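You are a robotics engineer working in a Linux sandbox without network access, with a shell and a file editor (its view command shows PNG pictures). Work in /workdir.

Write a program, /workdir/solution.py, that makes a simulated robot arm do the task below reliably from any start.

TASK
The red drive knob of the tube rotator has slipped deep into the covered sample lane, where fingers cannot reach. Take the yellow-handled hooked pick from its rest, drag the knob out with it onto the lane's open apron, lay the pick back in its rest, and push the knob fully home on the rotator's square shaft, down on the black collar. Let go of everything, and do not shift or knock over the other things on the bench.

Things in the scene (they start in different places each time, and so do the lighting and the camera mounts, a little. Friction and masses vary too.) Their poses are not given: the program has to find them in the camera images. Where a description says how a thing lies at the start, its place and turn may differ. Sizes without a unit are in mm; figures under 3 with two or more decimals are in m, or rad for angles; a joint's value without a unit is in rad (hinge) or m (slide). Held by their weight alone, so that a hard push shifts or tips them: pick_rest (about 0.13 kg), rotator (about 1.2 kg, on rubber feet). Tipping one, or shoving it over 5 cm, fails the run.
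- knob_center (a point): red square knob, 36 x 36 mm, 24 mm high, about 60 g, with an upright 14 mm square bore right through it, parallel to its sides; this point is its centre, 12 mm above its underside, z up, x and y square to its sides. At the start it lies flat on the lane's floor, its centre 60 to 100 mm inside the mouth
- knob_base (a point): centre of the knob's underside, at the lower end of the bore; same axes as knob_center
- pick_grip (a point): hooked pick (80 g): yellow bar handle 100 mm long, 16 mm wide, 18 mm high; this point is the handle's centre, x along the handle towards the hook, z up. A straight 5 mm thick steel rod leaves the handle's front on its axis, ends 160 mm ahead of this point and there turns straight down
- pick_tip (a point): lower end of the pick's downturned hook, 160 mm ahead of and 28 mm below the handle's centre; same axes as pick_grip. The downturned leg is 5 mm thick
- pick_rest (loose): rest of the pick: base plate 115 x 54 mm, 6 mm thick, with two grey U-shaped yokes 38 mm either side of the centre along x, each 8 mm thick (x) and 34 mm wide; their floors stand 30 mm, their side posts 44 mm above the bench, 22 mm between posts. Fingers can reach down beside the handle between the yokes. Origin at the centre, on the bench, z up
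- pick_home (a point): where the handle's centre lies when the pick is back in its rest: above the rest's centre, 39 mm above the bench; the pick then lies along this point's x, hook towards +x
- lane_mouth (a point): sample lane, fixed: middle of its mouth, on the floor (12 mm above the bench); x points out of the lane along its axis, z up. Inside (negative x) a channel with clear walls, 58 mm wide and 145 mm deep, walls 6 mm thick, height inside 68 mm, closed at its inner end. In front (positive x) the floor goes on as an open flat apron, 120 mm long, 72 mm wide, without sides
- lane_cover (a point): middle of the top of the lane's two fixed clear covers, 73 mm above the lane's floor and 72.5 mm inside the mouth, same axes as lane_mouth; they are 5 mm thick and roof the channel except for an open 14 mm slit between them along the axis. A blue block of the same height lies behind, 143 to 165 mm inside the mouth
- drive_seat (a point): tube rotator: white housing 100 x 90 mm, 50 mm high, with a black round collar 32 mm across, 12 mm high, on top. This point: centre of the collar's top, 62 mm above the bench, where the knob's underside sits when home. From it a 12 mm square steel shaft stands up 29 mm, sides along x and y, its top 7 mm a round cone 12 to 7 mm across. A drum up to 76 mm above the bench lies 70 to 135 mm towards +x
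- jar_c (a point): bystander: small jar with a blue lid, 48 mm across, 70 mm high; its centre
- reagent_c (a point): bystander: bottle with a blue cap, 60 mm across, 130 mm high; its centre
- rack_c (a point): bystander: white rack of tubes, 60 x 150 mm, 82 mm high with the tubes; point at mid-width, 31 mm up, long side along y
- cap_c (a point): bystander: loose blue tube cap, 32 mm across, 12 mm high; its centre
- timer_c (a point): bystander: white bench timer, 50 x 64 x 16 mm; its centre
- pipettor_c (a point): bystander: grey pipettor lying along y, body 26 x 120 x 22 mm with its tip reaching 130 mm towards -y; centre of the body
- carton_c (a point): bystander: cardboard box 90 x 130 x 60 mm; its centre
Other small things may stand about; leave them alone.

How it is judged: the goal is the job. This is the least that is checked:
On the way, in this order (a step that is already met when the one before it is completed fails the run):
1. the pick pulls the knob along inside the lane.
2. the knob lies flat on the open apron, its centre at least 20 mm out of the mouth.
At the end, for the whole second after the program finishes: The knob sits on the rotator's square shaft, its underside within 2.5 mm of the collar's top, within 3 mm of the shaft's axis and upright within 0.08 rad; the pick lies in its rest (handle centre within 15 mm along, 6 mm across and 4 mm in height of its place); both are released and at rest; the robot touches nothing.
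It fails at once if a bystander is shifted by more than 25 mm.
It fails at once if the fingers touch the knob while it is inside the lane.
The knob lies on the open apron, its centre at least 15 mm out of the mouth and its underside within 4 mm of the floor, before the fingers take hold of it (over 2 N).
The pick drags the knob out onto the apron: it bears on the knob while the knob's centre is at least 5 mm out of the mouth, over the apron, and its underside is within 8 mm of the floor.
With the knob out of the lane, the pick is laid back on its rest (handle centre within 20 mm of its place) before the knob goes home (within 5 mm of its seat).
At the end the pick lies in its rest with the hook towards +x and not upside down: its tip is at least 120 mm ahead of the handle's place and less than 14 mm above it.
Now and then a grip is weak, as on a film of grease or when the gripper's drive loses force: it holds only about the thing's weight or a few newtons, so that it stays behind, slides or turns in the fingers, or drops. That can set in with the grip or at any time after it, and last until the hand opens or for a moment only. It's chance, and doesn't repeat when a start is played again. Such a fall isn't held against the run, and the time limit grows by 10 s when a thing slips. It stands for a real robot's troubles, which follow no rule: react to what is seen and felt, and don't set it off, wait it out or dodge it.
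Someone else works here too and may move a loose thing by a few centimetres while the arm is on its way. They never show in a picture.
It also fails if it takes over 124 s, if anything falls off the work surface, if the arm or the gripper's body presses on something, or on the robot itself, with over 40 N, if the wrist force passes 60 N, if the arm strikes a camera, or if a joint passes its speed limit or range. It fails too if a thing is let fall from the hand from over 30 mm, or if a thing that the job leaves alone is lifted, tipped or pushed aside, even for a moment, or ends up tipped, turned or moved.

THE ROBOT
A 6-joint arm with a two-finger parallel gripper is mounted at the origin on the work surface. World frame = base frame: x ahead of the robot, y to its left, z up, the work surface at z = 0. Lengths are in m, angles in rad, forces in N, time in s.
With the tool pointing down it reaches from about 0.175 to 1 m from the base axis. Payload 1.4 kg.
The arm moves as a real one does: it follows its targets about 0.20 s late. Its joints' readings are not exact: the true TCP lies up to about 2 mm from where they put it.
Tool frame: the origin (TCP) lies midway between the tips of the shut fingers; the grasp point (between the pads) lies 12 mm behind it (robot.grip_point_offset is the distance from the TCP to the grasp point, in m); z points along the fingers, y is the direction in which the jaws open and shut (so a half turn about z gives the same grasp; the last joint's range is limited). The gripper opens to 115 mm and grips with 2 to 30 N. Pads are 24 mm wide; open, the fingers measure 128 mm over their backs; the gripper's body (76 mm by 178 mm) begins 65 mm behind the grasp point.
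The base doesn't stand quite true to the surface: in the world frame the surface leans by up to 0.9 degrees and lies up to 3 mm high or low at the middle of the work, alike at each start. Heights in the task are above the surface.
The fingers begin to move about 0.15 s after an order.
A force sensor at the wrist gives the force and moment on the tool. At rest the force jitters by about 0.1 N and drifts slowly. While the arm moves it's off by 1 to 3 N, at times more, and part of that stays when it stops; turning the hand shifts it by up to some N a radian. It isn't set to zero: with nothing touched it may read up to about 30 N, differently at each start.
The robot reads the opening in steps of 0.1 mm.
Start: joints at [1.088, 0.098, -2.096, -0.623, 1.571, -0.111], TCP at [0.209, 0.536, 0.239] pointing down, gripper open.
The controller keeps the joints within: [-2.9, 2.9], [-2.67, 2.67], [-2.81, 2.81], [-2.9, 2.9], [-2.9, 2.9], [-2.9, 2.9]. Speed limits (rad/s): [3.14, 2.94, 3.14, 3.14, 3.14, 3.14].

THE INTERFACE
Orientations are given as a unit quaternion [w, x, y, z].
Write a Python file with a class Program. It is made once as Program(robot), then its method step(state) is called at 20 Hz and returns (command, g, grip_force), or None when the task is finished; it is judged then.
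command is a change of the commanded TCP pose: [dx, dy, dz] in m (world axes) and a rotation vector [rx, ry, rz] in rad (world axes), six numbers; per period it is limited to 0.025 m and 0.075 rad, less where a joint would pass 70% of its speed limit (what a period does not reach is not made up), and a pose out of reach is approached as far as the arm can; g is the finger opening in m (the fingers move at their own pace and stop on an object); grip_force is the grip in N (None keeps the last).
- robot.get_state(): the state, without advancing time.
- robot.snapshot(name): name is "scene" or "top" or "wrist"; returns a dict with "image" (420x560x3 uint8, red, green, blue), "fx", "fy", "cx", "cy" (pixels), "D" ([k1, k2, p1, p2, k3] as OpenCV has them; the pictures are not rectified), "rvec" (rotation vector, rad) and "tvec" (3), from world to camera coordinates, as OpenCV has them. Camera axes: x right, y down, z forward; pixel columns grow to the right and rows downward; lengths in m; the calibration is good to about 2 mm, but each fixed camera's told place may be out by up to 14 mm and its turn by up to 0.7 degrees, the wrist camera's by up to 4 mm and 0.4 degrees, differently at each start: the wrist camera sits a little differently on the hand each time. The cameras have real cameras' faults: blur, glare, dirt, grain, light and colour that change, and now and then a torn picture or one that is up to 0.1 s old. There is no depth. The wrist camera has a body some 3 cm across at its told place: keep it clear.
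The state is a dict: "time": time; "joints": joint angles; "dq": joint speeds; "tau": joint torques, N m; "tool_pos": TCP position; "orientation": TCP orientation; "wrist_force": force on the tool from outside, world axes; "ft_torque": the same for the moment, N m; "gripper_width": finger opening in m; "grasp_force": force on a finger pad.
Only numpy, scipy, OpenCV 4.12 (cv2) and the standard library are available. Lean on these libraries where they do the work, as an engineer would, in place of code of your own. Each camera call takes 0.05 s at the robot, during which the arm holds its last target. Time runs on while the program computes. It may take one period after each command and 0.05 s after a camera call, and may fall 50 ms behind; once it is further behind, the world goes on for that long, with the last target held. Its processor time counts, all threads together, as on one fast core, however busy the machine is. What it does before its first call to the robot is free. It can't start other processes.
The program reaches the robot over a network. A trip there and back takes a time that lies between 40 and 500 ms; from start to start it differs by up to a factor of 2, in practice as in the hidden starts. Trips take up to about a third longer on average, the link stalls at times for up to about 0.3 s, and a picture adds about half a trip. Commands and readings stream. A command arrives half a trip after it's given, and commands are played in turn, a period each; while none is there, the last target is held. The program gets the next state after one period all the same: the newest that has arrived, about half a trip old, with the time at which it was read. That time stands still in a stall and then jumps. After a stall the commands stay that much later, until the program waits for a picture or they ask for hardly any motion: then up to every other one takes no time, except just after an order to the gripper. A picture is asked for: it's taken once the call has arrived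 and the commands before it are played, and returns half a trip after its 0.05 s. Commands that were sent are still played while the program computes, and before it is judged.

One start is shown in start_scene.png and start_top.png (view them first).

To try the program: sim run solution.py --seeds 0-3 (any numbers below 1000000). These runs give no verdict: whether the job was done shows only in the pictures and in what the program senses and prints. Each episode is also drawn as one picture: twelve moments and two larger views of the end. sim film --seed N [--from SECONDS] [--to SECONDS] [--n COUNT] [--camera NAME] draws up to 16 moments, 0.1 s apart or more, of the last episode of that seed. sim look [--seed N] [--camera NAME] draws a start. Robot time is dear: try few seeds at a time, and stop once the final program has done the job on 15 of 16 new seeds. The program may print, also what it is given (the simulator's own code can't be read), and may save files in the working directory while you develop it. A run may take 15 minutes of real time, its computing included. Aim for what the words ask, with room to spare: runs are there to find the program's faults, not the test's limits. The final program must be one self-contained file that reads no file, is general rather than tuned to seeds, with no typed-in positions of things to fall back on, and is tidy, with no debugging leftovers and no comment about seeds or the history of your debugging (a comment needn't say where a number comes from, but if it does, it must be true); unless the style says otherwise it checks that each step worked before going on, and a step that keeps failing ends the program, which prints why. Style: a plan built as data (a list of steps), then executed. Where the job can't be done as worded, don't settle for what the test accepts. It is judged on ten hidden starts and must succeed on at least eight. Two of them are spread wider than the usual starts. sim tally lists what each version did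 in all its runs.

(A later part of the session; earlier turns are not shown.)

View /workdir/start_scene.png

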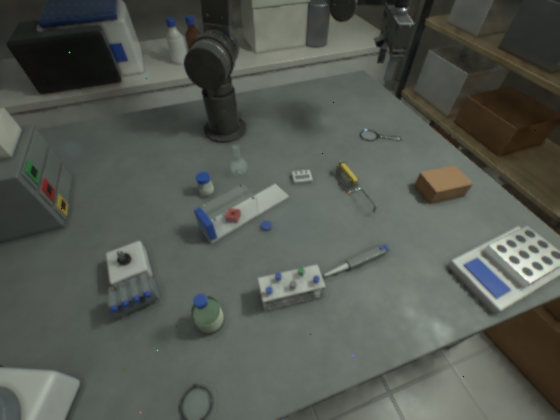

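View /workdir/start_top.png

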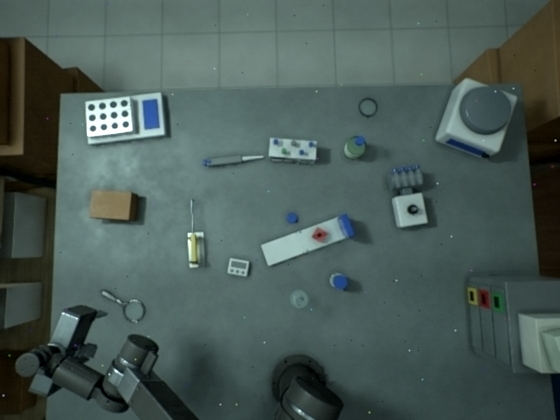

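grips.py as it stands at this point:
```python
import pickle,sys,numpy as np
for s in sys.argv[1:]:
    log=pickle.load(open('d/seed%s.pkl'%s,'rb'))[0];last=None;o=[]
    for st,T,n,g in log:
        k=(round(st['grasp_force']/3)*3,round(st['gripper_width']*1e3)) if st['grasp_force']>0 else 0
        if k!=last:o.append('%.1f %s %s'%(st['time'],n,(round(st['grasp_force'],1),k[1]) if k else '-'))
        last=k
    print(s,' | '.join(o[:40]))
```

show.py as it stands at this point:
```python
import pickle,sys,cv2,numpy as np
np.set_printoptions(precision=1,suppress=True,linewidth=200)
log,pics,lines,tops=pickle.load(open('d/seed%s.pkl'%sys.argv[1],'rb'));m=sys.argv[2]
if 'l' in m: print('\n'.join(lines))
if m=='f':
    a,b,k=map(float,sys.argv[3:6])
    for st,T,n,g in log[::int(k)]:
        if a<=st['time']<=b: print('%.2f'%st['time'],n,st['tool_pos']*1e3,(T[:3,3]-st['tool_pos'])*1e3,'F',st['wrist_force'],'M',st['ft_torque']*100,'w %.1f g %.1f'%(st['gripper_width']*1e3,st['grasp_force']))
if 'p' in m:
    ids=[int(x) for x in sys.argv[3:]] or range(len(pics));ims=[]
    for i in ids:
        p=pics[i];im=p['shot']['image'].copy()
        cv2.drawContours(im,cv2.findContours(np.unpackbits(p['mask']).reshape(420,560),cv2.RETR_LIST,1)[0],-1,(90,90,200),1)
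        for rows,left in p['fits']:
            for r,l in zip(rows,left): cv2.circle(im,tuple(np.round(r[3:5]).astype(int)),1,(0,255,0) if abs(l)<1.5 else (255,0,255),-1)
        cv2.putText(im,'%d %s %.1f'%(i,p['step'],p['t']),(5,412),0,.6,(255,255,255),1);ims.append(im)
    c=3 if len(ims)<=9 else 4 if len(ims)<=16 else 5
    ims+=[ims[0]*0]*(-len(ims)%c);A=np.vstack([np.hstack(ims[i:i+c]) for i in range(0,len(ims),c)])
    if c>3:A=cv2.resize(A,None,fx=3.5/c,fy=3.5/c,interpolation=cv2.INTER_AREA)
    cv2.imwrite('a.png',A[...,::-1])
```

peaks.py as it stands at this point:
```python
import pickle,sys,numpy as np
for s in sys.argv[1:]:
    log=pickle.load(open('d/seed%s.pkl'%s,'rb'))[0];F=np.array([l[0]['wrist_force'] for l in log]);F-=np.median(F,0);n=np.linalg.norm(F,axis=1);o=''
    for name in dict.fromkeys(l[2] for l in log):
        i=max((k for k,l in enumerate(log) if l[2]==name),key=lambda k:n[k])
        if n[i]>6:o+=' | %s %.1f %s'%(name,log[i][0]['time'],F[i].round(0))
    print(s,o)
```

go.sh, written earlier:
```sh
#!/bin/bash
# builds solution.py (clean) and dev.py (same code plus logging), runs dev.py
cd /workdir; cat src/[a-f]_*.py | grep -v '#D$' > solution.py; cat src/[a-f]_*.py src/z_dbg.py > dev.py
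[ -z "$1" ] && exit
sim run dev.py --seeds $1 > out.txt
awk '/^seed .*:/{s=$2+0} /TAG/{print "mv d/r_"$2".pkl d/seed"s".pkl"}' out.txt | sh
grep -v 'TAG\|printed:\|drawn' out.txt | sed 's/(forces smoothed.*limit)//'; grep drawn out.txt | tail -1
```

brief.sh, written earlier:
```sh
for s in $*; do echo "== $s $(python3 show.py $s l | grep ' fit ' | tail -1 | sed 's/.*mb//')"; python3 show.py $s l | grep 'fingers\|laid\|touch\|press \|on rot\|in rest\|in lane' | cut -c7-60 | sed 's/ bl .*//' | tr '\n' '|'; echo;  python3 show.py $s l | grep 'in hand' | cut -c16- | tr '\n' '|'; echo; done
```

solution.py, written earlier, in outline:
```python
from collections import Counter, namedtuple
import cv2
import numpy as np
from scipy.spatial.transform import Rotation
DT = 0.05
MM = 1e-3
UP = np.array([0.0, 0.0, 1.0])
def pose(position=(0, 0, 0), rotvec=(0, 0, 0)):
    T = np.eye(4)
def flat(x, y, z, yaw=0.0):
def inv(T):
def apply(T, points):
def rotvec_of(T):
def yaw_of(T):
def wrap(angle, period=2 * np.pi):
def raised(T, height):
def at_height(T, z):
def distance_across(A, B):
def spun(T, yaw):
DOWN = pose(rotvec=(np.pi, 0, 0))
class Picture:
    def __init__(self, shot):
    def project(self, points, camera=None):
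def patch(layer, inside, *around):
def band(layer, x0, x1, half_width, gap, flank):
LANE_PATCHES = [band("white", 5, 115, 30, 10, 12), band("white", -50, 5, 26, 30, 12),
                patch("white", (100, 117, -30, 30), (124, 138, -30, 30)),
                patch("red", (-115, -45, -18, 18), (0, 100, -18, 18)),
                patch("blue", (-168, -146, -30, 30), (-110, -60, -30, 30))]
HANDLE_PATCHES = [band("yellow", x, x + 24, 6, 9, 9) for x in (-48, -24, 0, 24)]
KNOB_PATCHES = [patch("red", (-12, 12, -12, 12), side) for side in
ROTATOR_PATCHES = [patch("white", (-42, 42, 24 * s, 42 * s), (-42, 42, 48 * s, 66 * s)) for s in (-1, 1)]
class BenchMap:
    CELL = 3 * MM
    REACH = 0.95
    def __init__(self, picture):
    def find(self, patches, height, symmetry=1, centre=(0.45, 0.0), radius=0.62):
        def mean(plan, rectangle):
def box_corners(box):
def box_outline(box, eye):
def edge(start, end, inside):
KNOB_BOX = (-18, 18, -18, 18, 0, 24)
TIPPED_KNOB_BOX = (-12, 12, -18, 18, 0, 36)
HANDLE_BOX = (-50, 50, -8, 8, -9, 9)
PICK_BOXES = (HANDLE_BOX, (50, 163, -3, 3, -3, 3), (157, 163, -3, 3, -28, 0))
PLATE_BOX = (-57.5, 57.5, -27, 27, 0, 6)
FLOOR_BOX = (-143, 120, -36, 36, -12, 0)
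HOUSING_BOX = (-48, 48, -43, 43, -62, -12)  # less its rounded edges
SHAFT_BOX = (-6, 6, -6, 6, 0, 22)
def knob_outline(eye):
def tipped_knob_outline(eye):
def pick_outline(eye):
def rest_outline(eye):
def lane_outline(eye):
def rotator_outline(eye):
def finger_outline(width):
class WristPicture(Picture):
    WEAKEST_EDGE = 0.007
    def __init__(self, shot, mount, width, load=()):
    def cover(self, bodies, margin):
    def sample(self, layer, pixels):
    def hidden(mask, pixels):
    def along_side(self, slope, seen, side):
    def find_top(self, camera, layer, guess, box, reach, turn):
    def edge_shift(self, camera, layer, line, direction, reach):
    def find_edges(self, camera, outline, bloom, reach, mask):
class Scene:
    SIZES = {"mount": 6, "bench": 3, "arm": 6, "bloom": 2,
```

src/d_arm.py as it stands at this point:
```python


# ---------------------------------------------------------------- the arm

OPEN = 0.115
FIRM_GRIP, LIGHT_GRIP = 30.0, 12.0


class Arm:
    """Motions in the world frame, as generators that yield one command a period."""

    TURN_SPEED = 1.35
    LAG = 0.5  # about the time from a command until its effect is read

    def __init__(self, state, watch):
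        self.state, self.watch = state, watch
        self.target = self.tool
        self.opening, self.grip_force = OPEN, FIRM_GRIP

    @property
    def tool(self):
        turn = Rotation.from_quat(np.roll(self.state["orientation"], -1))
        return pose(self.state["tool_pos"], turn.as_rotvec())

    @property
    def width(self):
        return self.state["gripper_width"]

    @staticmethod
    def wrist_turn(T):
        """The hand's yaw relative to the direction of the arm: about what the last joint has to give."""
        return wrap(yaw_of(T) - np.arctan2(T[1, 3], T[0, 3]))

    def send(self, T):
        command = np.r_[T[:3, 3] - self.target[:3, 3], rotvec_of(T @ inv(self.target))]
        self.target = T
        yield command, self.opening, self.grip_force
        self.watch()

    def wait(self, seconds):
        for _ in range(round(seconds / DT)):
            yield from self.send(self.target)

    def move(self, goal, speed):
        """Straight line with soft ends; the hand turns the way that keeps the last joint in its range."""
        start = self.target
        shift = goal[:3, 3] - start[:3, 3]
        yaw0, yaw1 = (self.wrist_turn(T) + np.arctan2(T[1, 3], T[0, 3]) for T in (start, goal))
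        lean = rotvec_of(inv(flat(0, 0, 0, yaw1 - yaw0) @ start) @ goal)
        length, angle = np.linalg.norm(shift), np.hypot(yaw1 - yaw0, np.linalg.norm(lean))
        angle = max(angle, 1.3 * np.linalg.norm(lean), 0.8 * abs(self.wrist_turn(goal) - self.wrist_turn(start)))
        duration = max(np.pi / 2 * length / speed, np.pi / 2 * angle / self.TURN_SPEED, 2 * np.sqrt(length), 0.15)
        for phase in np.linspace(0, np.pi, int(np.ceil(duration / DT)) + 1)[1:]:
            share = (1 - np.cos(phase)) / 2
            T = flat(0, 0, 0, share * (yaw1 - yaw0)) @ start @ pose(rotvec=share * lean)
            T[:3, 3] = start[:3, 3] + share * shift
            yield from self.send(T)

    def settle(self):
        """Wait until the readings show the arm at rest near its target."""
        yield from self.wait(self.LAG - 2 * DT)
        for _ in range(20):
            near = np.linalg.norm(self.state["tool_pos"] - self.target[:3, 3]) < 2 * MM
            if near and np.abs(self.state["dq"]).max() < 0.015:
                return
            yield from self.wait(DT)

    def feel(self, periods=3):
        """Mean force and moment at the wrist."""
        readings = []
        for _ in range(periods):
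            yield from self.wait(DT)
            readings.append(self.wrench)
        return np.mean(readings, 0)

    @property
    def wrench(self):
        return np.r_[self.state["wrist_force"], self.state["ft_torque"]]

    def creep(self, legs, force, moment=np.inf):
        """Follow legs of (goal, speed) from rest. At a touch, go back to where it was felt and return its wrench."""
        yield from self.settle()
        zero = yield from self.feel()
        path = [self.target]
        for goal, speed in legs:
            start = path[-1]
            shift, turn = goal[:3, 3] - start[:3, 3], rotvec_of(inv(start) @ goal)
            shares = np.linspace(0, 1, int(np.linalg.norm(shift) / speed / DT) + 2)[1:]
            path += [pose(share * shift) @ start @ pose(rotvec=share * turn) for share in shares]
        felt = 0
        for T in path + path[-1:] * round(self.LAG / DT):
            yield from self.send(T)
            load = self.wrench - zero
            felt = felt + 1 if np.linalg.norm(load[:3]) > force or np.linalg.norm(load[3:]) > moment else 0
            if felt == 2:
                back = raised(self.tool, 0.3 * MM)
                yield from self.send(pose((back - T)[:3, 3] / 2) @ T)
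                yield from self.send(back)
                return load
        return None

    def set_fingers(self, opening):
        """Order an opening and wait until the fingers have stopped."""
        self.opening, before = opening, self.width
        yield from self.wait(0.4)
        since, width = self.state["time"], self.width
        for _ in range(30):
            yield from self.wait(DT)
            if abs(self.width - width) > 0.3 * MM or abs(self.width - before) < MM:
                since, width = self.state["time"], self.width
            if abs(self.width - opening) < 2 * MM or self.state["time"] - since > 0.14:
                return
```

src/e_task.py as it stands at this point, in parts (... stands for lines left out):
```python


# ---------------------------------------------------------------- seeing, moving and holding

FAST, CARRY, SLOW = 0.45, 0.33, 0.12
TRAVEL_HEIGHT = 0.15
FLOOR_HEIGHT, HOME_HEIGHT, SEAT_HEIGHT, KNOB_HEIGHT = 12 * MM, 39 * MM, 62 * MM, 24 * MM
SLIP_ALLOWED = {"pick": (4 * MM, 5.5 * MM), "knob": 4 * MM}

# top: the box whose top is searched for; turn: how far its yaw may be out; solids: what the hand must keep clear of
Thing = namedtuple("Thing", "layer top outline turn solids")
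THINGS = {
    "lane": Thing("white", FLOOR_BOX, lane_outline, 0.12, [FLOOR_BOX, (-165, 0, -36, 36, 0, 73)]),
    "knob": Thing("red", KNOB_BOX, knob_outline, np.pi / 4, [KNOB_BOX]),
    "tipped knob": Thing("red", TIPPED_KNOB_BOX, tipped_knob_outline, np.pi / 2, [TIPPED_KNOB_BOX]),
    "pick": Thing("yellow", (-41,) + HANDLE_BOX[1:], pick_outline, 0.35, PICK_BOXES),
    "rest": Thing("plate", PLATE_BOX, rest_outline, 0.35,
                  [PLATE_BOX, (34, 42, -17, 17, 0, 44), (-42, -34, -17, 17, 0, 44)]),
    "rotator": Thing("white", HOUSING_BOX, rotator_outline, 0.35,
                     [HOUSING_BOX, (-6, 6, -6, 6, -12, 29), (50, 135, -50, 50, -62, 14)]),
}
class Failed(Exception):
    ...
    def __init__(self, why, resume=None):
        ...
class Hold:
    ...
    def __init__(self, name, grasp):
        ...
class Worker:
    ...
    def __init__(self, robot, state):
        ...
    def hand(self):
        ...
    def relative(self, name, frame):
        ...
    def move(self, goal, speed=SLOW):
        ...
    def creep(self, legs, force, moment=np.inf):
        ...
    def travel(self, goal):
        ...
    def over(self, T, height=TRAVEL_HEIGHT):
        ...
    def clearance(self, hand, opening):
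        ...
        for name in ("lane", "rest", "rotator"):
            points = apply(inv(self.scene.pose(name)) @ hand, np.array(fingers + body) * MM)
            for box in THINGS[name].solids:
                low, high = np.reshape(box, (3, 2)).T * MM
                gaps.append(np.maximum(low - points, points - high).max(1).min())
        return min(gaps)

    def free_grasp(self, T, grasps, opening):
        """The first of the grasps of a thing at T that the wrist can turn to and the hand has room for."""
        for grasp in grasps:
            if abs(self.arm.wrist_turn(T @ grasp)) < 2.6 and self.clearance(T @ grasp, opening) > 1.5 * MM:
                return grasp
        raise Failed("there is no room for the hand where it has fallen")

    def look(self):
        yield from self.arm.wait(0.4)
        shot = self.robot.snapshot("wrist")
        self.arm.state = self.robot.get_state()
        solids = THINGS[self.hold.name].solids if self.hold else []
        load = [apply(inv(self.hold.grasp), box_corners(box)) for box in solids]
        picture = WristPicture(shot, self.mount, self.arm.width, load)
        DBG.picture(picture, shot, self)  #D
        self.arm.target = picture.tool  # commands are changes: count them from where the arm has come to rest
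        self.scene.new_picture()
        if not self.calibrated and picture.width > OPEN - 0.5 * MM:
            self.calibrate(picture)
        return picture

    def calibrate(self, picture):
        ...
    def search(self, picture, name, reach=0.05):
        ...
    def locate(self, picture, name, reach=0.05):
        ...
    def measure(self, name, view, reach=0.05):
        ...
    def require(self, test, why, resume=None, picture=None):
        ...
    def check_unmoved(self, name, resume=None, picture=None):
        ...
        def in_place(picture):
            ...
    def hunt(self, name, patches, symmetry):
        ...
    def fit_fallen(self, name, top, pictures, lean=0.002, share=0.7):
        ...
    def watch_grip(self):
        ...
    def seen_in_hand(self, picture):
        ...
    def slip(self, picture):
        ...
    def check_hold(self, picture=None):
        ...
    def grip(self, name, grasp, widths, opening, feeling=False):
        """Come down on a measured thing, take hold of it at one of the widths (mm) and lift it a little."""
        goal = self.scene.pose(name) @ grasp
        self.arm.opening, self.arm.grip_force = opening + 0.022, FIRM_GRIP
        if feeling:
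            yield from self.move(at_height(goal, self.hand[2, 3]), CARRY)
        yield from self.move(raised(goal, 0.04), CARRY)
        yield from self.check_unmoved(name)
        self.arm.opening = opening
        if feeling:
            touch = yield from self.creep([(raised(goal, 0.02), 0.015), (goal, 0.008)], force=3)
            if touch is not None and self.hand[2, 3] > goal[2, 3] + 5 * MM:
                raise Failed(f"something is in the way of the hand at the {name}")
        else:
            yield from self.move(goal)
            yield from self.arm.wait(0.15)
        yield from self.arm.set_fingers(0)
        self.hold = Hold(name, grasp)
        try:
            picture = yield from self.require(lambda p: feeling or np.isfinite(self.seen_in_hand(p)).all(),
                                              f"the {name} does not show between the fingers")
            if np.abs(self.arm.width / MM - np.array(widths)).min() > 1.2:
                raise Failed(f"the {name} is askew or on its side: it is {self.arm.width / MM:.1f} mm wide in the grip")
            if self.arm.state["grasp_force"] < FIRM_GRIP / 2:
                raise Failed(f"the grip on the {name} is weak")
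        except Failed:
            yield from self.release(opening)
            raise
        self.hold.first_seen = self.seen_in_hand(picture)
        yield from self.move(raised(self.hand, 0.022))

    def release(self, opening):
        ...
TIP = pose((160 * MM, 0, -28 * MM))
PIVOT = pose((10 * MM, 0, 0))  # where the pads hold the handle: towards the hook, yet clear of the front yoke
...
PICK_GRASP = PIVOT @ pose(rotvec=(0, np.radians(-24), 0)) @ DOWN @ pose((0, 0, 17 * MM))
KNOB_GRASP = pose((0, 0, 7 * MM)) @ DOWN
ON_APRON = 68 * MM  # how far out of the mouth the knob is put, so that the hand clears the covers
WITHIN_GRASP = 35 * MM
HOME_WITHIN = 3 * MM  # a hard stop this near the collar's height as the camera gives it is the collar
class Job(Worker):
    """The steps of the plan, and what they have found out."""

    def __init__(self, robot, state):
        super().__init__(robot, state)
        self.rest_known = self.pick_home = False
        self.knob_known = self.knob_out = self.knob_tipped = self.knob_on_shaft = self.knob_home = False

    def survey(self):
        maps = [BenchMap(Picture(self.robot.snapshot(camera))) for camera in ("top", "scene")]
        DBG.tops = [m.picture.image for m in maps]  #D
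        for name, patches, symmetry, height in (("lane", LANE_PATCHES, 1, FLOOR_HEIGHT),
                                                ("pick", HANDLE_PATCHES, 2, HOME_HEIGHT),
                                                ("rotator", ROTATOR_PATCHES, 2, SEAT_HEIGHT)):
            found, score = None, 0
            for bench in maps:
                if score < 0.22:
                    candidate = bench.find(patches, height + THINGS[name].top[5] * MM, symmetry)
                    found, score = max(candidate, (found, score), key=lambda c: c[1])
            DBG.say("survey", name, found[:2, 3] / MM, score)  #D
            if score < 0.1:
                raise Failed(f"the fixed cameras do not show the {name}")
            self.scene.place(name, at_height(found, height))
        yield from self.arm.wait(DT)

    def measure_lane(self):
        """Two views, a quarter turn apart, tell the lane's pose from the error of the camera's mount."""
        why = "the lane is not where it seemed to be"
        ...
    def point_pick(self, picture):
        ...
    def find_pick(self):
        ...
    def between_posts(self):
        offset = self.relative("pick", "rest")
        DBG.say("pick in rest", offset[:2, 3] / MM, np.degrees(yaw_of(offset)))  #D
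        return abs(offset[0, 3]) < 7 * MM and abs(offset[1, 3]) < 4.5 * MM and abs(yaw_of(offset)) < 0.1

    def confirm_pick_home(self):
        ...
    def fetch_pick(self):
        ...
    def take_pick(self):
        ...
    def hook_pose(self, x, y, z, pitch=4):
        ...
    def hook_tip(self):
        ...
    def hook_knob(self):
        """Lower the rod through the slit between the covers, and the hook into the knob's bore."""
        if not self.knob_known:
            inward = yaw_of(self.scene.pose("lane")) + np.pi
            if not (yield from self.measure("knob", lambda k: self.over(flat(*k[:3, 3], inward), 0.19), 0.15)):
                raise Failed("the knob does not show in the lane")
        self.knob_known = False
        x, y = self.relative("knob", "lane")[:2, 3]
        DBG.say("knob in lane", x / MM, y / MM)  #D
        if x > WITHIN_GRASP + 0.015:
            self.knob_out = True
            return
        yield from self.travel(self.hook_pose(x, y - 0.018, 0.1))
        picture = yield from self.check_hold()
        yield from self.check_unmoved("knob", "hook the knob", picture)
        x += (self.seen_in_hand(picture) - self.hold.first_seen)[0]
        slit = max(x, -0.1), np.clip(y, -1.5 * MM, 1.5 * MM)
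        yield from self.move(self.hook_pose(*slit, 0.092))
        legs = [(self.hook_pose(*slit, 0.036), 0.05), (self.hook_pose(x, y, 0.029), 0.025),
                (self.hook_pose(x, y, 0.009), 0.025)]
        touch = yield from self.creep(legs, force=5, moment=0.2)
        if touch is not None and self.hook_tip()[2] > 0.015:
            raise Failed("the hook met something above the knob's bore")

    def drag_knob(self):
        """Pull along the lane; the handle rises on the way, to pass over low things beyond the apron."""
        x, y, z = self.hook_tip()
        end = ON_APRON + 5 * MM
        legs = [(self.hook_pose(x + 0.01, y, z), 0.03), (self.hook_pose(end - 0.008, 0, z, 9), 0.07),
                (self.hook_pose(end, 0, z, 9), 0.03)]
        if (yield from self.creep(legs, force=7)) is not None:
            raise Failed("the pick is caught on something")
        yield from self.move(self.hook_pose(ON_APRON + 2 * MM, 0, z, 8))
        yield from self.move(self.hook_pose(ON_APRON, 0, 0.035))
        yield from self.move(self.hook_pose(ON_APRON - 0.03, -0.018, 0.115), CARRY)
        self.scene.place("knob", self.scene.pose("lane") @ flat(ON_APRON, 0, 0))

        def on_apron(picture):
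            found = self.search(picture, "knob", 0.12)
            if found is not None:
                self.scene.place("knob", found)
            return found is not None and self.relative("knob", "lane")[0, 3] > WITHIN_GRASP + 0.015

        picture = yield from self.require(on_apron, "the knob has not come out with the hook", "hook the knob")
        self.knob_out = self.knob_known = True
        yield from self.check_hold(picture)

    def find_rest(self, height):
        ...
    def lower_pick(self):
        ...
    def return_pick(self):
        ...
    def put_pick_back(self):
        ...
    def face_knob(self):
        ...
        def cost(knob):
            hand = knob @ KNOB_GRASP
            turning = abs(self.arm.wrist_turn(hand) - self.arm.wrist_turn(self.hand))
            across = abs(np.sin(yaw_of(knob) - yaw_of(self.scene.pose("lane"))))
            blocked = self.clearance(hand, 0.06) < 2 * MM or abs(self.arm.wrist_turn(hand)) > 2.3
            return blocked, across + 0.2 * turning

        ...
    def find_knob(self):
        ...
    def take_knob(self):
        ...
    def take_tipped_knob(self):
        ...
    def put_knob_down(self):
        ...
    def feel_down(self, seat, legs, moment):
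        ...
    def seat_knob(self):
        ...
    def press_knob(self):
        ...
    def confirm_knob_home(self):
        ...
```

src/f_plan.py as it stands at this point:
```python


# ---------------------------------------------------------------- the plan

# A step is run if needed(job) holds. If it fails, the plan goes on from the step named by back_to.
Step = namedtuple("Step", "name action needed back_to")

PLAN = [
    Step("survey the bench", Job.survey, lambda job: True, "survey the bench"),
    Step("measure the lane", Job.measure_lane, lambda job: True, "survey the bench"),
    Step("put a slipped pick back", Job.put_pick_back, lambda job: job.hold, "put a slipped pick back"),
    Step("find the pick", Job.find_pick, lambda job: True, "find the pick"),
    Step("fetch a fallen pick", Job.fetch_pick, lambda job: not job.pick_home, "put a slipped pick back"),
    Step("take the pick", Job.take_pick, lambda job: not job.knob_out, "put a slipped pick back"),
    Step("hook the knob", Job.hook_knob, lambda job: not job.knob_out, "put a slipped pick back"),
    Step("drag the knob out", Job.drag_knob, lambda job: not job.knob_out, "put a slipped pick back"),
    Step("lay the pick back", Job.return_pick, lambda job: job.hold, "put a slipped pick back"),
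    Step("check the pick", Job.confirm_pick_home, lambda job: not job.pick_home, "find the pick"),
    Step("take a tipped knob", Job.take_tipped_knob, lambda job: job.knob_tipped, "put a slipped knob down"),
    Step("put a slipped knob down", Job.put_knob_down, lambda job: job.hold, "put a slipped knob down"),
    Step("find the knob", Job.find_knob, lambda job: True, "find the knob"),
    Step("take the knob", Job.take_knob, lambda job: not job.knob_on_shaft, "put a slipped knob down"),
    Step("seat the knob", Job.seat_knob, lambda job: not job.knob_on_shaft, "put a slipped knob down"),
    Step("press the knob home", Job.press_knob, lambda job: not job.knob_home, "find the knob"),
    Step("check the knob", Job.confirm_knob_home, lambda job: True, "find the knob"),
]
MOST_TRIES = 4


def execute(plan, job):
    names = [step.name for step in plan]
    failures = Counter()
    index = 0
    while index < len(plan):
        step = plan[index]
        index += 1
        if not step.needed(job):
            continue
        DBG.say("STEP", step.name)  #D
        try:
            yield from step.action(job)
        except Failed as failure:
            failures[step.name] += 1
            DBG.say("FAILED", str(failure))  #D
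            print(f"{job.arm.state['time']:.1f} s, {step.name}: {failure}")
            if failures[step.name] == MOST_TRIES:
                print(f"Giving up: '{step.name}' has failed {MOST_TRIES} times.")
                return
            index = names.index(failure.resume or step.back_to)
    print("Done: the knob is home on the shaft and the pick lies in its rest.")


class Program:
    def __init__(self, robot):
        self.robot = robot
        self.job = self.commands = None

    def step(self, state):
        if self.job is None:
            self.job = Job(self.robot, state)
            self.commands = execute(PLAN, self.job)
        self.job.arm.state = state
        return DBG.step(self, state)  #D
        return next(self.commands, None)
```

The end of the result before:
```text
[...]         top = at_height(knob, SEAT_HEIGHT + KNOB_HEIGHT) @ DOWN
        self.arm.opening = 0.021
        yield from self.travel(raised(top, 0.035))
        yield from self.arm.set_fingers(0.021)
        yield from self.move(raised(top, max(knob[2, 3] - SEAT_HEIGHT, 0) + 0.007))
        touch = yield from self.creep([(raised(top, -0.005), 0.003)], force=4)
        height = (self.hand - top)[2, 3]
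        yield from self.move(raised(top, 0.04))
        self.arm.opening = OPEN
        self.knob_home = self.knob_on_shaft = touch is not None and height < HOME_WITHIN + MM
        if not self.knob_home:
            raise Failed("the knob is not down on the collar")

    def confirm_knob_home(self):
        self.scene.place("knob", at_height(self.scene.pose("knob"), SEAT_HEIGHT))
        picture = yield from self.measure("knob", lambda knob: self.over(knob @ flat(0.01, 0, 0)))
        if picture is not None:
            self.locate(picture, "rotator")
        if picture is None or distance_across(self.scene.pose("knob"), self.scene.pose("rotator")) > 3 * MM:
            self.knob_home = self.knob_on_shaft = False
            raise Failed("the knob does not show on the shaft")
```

```bash
cd /workdir; python3 grips.py 36 33; cat > v10.py <<'E'
import glob,pickle,numpy as np
from solution import *
R=[]
for f in glob.glob('d/seed*.pkl'):
    log,pics,lines,_=pickle.load(open(f,'rb'));t=np.array([l[0]['time'] for l in log])
    for i,d in enumerate(pics):
        k=np.searchsorted(t,d['t']-1e-6)
        if k+3>=len(t):continue
        T=Picture(d['shot']).camera@inv(d['mount']);R.append((round(np.linalg.norm(T[:3,3]-log[k+2][0]['tool_pos'])*1e3,1),round(np.linalg.norm(T[:3,3]-log[k-2][1][:3,3])*1e3,1),round(abs(log[k][0]['dq']).max(),3),f,i,d['step']))
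print(len(R),np.percentile([r[:3] for r in R],[50,90,99,100],axis=0))
for r in sorted(R)[-6:]:print(*r)
D=[pickle.load(open(f,'rb')) for f in sorted(glob.glob('d/s0_*'))]
for cam in('top','scene'):
  for d in D[::2]:
    p=Picture(d[cam]);o=cam
    for P,h,tu in((LANE_PATCHES,.012,1),(HANDLE_PATCHES,.048,2),(ROTATOR_PATCHES,.05,2)):
        m=BenchMap(p);T,s=m.find(P,h,tu)
        for l in m.layers.values():cv2.circle(l,tuple(np.int32(p.project(T[:3,3]))),45,0,-1)
        o+=' %.2f/%.2f'%(s,m.find(P,h,tu)[1])
    print(o)
E
python3 v10.py
```

```text
36 0.0 survey the bench - | 14.9 take the pick (30.0, 16) | 16.0 take the pick (5.6, 16) | 16.5 take the pick (0.0, 16) | 16.6 take the pick - | 22.6 take the pick (30.0, 16) | 23.1 take the pick - | 29.1 take the pick (0.4, 16) | 29.1 take the pick (30.0, 16) | 29.6 take the pick - | 35.7 take the pick (30.0, 16) | 57.7 lay the pick back (12.0, 16) | 61.5 lay the pick back - | 69.6 take the knob (30.0, 36) | 77.3 seat the knob (12.0, 36) | 85.7 seat the knob -
33 0.0 survey the bench - | 13.4 take the pick (0.6, 16) | 13.5 take the pick (30.0, 16) | 14.1 take the pick - | 19.9 take the pick (30.0, 16) | 39.9 lay the pick back (12.0, 16) | 43.9 lay the pick back - | 51.6 take the knob (30.0, 36) | 60.9 seat the knob (12.0, 36) | 62.7 seat the knob (4.2, 36) | 62.8 seat the knob (12.0, 36) | 67.9 seat the knob - | 75.2 press the knob home (0.4, 21) | 75.4 press the knob home (2.3, 21) | 75.6 press the knob home (4.9, 21) | 75.9 press the knob home (8.3, 21) | 76.1 press the knob home (5.2, 21) | 76.1 check the knob (0.7, 21) | 76.2 check the knob -
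721 [[7.00e-01 1.40e+00 4.00e-03]
 [1.40e+00 2.60e+00 8.00e-03]
 [2.90e+00 4.10e+00 1.58e-02]
 [5.90e+00 6.80e+00 5.70e-02]]
4.0 3.5 0.017 d/seed6.pkl 3 take_pick
4.1 3.4 0.014 d/seed23.pkl 3 take the pick
4.5 4.1 0.018 d/seed36.pkl 3 take the pick
5.3 4.6 0.057 d/seed19.pkl 5 find the pick
5.5 4.6 0.008 d/seed20.pkl 3 take the pick
5.9 6.8 0.036 d/seed18.pkl 23 take the pick
top 0.30/0.09 0.28/0.13 0.62/0.25
top 0.40/0.06 0.30/0.12 0.65/0.26
top 0.33/0.08 0.24/0.11 0.51/0.23
top 0.33/0.07 0.15/0.13 0.61/0.26
scene 0.25/0.06 0.33/0.27 0.41/0.11
scene 0.38/0.05 0.35/0.28 0.50/0.20
scene 0.23/0.05 0.32/0.21 0.37/0.17
scene 0.31/0.07 0.31/0.27 0.44/0.19
```

```bash
cd /workdir; python3 show.py 36 f 21.9 23.2 2; python3 - <<'E'
import pickle,numpy as np
from solution import *
np.set_printoptions(precision=1,suppress=True)
for s,i in((36,3),(20,3)):
    log,pics,lines,_=pickle.load(open('d/seed%d.pkl'%s,'rb'));d=pics[i];print('pic',d['t'],(Picture(d['shot']).camera@inv(d['mount']))[:3,3]*1e3)
    for st,T,n,g in log:
        if abs(st['time']-d['t']+.15)<.45:print('%.2f'%st['time'],st['tool_pos']*1e3,T[:3,3]*1e3,abs(st['dq']).max().round(3))
E
```

```text
21.99 take the pick [392.3 239.6  44.1] [ -0.   -0.5 -20.3] F [-5.1 -0.1 -2.2] M [ 0.2 23.8  3.7] w 45.1 g 0.0
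22.09 take the pick [392.3 238.9  33.8] [ -0.    0.3 -10. ] F [-5.4  1.2 -1.7] M [ 0.4 26.   3.6] w 45.0 g 0.0
22.14 take the pick [392.1 238.4  29.1] [ 0.2  0.7 -5.3] F [-5.6  0.7 -2. ] M [ 0.8 25.3  3.1] w 45.0 g 0.0
22.24 take the pick [391.7 237.8  23.9] [ 0.6  1.3 -0.1] F [-6.1 -0.3 -2.2] M [-0.1 27.4  3.7] w 45.0 g 0.0
22.39 take the pick [392.6 238.2  24. ] [-0.3  0.9 -0.3] F [-5.3  0.2 -2.2] M [ 0.6 25.8  4.7] w 43.9 g 0.0
22.49 take the pick [393.  238.5  24.5] [-0.7  0.7 -0.8] F [-5.5 -0.2 -1.6] M [ 1.2 25.1  3.5] w 31.6 g 0.0
22.61 take the pick [393.2 238.5  24.6] [-0.9  0.6 -0.8] F [-5.7  0.1 -1.1] M [-0.3 25.3  1.6] w 15.8 g 30.0
22.72 take the pick [393.2 238.5  24.5] [-0.9  0.6 -0.8] F [-6.6  0.2  1.6] M [-0.8 19.4  3. ] w 15.8 g 30.0
22.80 take the pick [393.3 238.5  24.5] [-1.   0.6 -0.8] F [-6.9  0.   3.6] M [-4.8 11.4  2.3] w 15.8 g 30.0
22.93 take the pick [393.4 238.5  24.5] [-1.1  0.6 -0.8] F [-6.9 -0.   4.3] M [-6.5  9.6  2.1] w 15.8 g 30.0
23.02 take the pick [393.4 238.5  24.5] [-1.1  0.6 -0.8] F [-6.8 -0.1  4.4] M [-6.7  8.9  0. ] w 15.8 g 30.0
23.11 take the pick [393.3 238.5  24.4] [-1.   0.6 -0.6] F [-5.3 -0.2 -2. ] M [-1.4 20.4  2.8] w 17.0 g 0.0
pic 13.4 [389.3 241.3  61.8]
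12.84 [371.5 251.5  92.1] [389.3 241.2  61. ] 1.917
13.42 [391.5 241.3  65.3] [389.5 241.1  58.8] 0.018
13.47 [391.7 241.3  65.5] [389.8 240.9  55.2] 0.012
13.52 [391.8 241.2  65.6] [390.2 240.6  50.6] 0.007
13.62 [391.9 241.1  65.7] [390.6 240.3  45.4] 0.003
13.66 [391.9 241.1  65.6] [391.1 240.   39.9] 0.006
pic 12.525 [436.1 352.4  61.4]
11.93 [418.8 363.4  93.6] [438.8 351.5  65. ] 1.368
11.97 [423.8 360.7  84.7] [436.2 352.4  60.5] 1.243
12.57 [439.1 353.2  65.7] [436.4 352.3  57.9] 0.008
12.62 [439.2 353.2  65.8] [436.7 352.2  53.9] 0.006
12.68 [439.2 353.2  65.9] [437.1 352.1  48.8] 0.003
12.72 [439.2 353.3  65.9] [437.6 351.9  43.2] 0.002
12.78 [439.3 353.3  65.9] [438.  351.8  37.6] 0.001
```

```bash
cd /workdir; python3 - <<'E'
s=open('src/d_arm.py').read()
s=s[:s.index("    def set_fingers")]+'''    def set_fingers(self, opening):
        """Order an opening and wait until the fingers have reached it or, when shutting, bear on something."""
        self.opening = opening
        bearing = 0
        for _ in range(40):
            yield from self.wait(DT)
            bearing += opening == 0 and self.state["grasp_force"] > 0
            if abs(self.width - opening) < 2 * MM or bearing == 3:
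                return
'''
open('src/d_arm.py','w').write(s)
s=open('src/e_task.py').read()
s=s.replace('''        yield from self.arm.wait(0.4)
        shot = self.robot.snapshot("wrist")
        self.arm.state = self.robot.get_state()
''','''        """A wrist picture with the arm at rest."""
        for pause in (0.5, 0.1, 0.2):
            yield from self.arm.wait(pause)
            shot = self.robot.snapshot("wrist")
            self.arm.state = self.robot.get_state()
            moved = np.linalg.norm((Picture(shot).camera @ inv(self.mount) - self.arm.tool)[:3, 3])
            DBG.say("settled", moved / MM, np.abs(self.arm.state["dq"]).max(), (self.arm.tool - self.arm.target)[:3, 3] / MM)  #D
            if moved < 1.2 * MM and np.abs(self.arm.state["dq"]).max() < 0.03:
                break
''').replace("self.arm.target = picture.tool ","self.arm.target = self.arm.tool ")
a=s.index("    def survey");b=s.index("            DBG.say(\"survey\"")
s=s[:a]+'''    def survey(self):
        """Rough places from one fixed camera; where glare spoils its view, or on another try, from the other."""
        if distance_across(self.hand, self.start) > 0.01:
            yield from self.travel(self.start)
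            self.cameras.reverse()
        maps = [BenchMap(Picture(self.robot.snapshot(camera))) for camera in self.cameras]
        for name, patches, symmetry, height, sure in (("lane", LANE_PATCHES, 1, FLOOR_HEIGHT, 0.2),
                                                      ("pick", HANDLE_PATCHES, 2, HOME_HEIGHT, 0.2),
                                                      ("rotator", ROTATOR_PATCHES, 2, SEAT_HEIGHT, 0.4)):
            found, score = None, 0
            for bench in maps:
                if score < sure:
                    candidate = bench.find(patches, height + THINGS[name].top[5] * MM, symmetry)
                    found, score = max(candidate, (found, score), key=lambda c: c[1])
'''+s[b:]
s=s.replace("if score < 0.1:","if score < sure / 2:").replace('''        self.rest_known = self.pick_home = False
''','''        self.start, self.cameras = self.hand, ["top", "scene"]
        self.rest_known = self.pick_home = False
''').replace("            self.knob_out = True\n","            self.knob_out = self.knob_known = True\n")
s=s.replace("abs(offset[0, 3]) < 7 * MM and abs","-10 * MM < offset[0, 3] < 7 * MM and abs")
a=s.index("    def free_grasp");b=s.index("                return grasp")
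s=s[:a]+'''    def has_room(self, hand, opening):
        """Whether the wrist can turn to a grasp, and the hand fits there and where it pauses on the way."""
        gap = min(self.clearance(hand, opening), self.clearance(raised(hand, PAUSE_HEIGHT), opening + PAUSE_SPREAD))
        return abs(self.arm.wrist_turn(hand)) < 2.4 and gap > 1.5 * MM

    def free_grasp(self, T, grasps, opening):
        for grasp in grasps:
            if self.has_room(T @ grasp, opening):
'''+s[b:]
s=s.replace("opening + 0.022, FIRM","opening + PAUSE_SPREAD, FIRM").replace("raised(goal, 0.04), CARRY","raised(goal, PAUSE_HEIGHT), CARRY").replace("TRAVEL_HEIGHT = 0.15\n","TRAVEL_HEIGHT = 0.15\nPAUSE_HEIGHT, PAUSE_SPREAD = 0.04, 0.022  # for a last look before a grasp, the fingers open wider\n")
s=s.replace('''            blocked = self.clearance(hand, 0.06) < 2 * MM or abs(self.arm.wrist_turn(hand)) > 2.3
            return blocked, across''','''            return not self.has_room(hand, 0.06), across''')
open('src/e_task.py','w').write(s)
E
sed -i 's/MOST_TRIES = 4/MOST_TRIES = 5/' src/f_plan.py
./go.sh 36-39; sh brief.sh $(seq 36 39); python3 peaks.py $(seq 36 39); python3 show.py 36 l | grep settled
```

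```text
seed 36: ran (69.73 s, 1.25 s of it while the program computed)
  peaks : {'wrist_N': 15.71, 'joint_speed': 0.64}
    Done: the knob is home on the shaft and the pick lies in its rest.
seed 37: ran (69.63 s, 1.32 s of it while the program computed)
  peaks : {'wrist_N': 11.64, 'joint_speed': 0.59}
    45.1 s, take the knob: the grip on the knob is weak
    Done: the knob is home on the shaft and the pick lies in its rest.
seed 38: ran (71.02 s, 1.24 s of it while the program computed)
  peaks : {'wrist_N': 12.37, 'joint_speed': 0.46}; upsets: ['rotator was moved 34 mm at 7.6 s']
    54.7 s, seat the knob: the rotator seems to have been moved
    Done: the knob is home on the shaft and the pick lies in its rest.
seed 39: ran (72.0 s, 1.27 s of it while the program computed)
  peaks : {'wrist_N': 19.66, 'joint_speed': 0.58}
    Done: the knob is home on the shaft and the pick lies in its rest.
4 run
seed 39 drawn, picture: /workdir/pics/film_61_39.png
== 36  [-2.6, 2.4, -1.3, -2.1, -0.7, 0.0, 1.5, 1.5, -7.6]
   fit fingers 10/10 0.12 | knob in lane -73.23 0.33| laid at [0.5, 0.2, -0.7]| pick in rest [1.2, 1.1] -0.33| knob in lane 65.2 -0.61 0.03| seat touch none 17.0| seat touch [-1.5, 0.5, 6.1, 2.0, 3.2, -0.0] -0.84| knob on rotator [-0.3, -0.8, -0.0]|
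[-1.2, -1.6] [-1.3, -3.3]|[-1.2, -1.6] [-1.9, -1.9]|[-1.2, -1.6] [-1.8, -1.8]|[-1.2, -1.6] [-1.6, -2.9]|[1.4] [1.6]|[1.4] [0.7]|[1.4] [0.9]|
== 37  [-0.2, 1.5, -2.3, -2.0, -1.1, -0.9, 1.5, 1.6, -9.8]
   fit fingers 10/10 0.1 | knob in lane -88.22 -0.83| laid at [-0.1, -0.1, 1.5]| pick in rest [1.0, 0.2] 0.24| knob in lane 64.54 -1.31 -0.04| knob in lane 63.83 -0.59 -0.03| seat touch none 17.0| seat touch [-1.1, 0.8, 5.2, 1.4, 1.8, 0.1] -0.11| knob on rotator [0.2, -1.1, 0.0]|
[-1.7, -2.1] [-1.6, -3.9]|[-1.7, -2.1] [-1.8, -5.4]|[-1.7, -2.1] [-1.7, -5.3]|[-1.7, -2.1] [-1.6, -2.8]|[0.9] [0.6]|[0.9] [0.1]|[0.9] [0.2]|
== 38  [-1.9, 0.1, 0.6, 0.8, -0.7, 0.2, 0.8, -0.9, -14.2]
   fit fingers 10/10 0.06 | knob in lane -62.71 -2.24| laid at [0.1, 0.1, -1.9]| pick in rest [0.2, 0.3] -0.21| knob in lane 64.75 1.15 0.05| seat touch none 17.0| seat touch [-1.0, 1.0, 4.8, 2.1, 2.1, 0.0] -1.72| knob on rotator [-1.1, -0.5, -0.0]|
[-0.5, -0.2] [-0.6, -2.1]|[-0.5, -0.2] [-0.8, -1.6]|[-0.5, -0.2] [-0.7, -1.6]|[-0.5, -0.2] [-0.8, -2.5]|[0.0] [-0.0]|[0.0] [0.1]|[0.0] [0.1]|[0.0] [0.4]|
== 39  [-3.2, 2.2, -0.1, -2.1, 0.5, 0.4, 1.8, 3.1, -6.4]
   fit fingers 10/10 0.06 | knob in lane -76.79 2.05| laid at [0.1, 0.0, 0.7]| pick in rest [1.5, 0.6] 0.29| knob in lane 67.67 0.47 -0.02| seat touch [-0.2, 1.3, 0.0, 2.5, -0.6, -0.1] 20.71| seat touch none 17.0| seat touch [-0.8, 0.7, 6.2, 1.9, 2.6, -0.1] -0.66| knob on rotator [0.3, -0.6, 0.0]|
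[-1.1, -2.5] [-0.8, -3.7]|[-1.1, -2.5] [-0.7, -3.1]|[-1.1, -2.5] [-0.6, -3.1]|[-1.1, -2.5] [-0.7, -4.2]|[2.5] [2.8]|[2.5] [1.9]|[2.5] [2.1]|
36  | take the pick 16.7 [-1. -1.  6.] | lay the pick back 40.3 [-3. -1. 16.] | take the knob 50.2 [-2.  0.  7.] | seat the knob 65.3 [-6.  4. 13.]
37  | find the pick 9.0 [-2. -5.  3.] | take the pick 14.4 [-2. -1.  7.] | lay the pick back 36.0 [-3. -1. 12.] | take the knob 51.2 [-2.  0.  6.] | seat the knob 65.5 [-2.  2. 11.]
38  | take the knob 46.9 [-1. -0.  6.] | seat the knob 66.9 [-3.  5. 12.]
39  | take the pick 15.6 [-1. -1.  6.] | lay the pick back 39.4 [-3. -1. 13.] | take the knob 50.2 [-3. -0.  7.] | seat the knob 67.6 [-6.  7. 18.]
  5.72 settled 0.39 0.0 [0.0, 0.3, 0.6]
  8.71 settled 0.09 0.0 [0.1, -0.2, -0.1]
 11.43 settled 0.45 0.01 [0.1, -0.6, 0.2]
 13.24 settled 0.65 0.0 [-0.7, 1.4, 2.3]
 15.87 settled 0.01 0.0 [0.1, -0.2, -0.4]
 17.30 settled 0.14 0.0 [-0.5, -0.4, -1.2]
 20.77 settled 0.71 0.0 [-0.1, 0.4, 0.2]
 30.57 settled 0.85 0.01 [-0.2, -0.2, -0.7]
 33.36 settled 0.29 0.0 [0.6, -0.3, 1.1]
 34.83 settled 0.08 0.01 [-0.0, 0.4, 0.7]
 42.92 settled 0.84 0.01 [-0.3, -0.4, -1.0]
 45.07 settled 0.63 0.0 [-0.1, 0.7, 0.0]
 46.81 settled 0.4 0.0 [0.5, -0.3, 0.9]
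 49.44 settled 0.01 0.0 [0.4, -0.5, -0.1]
 50.82 settled 0.12 0.0 [-0.9, 0.4, -1.1]
 53.97 settled 0.62 0.0 [0.1, 0.2, 0.5]
 55.61 settled 0.29 0.0 [0.3, -0.0, 0.5]
 67.55 settled 0.42 0.0 [-0.4, -0.5, -0.9]
```

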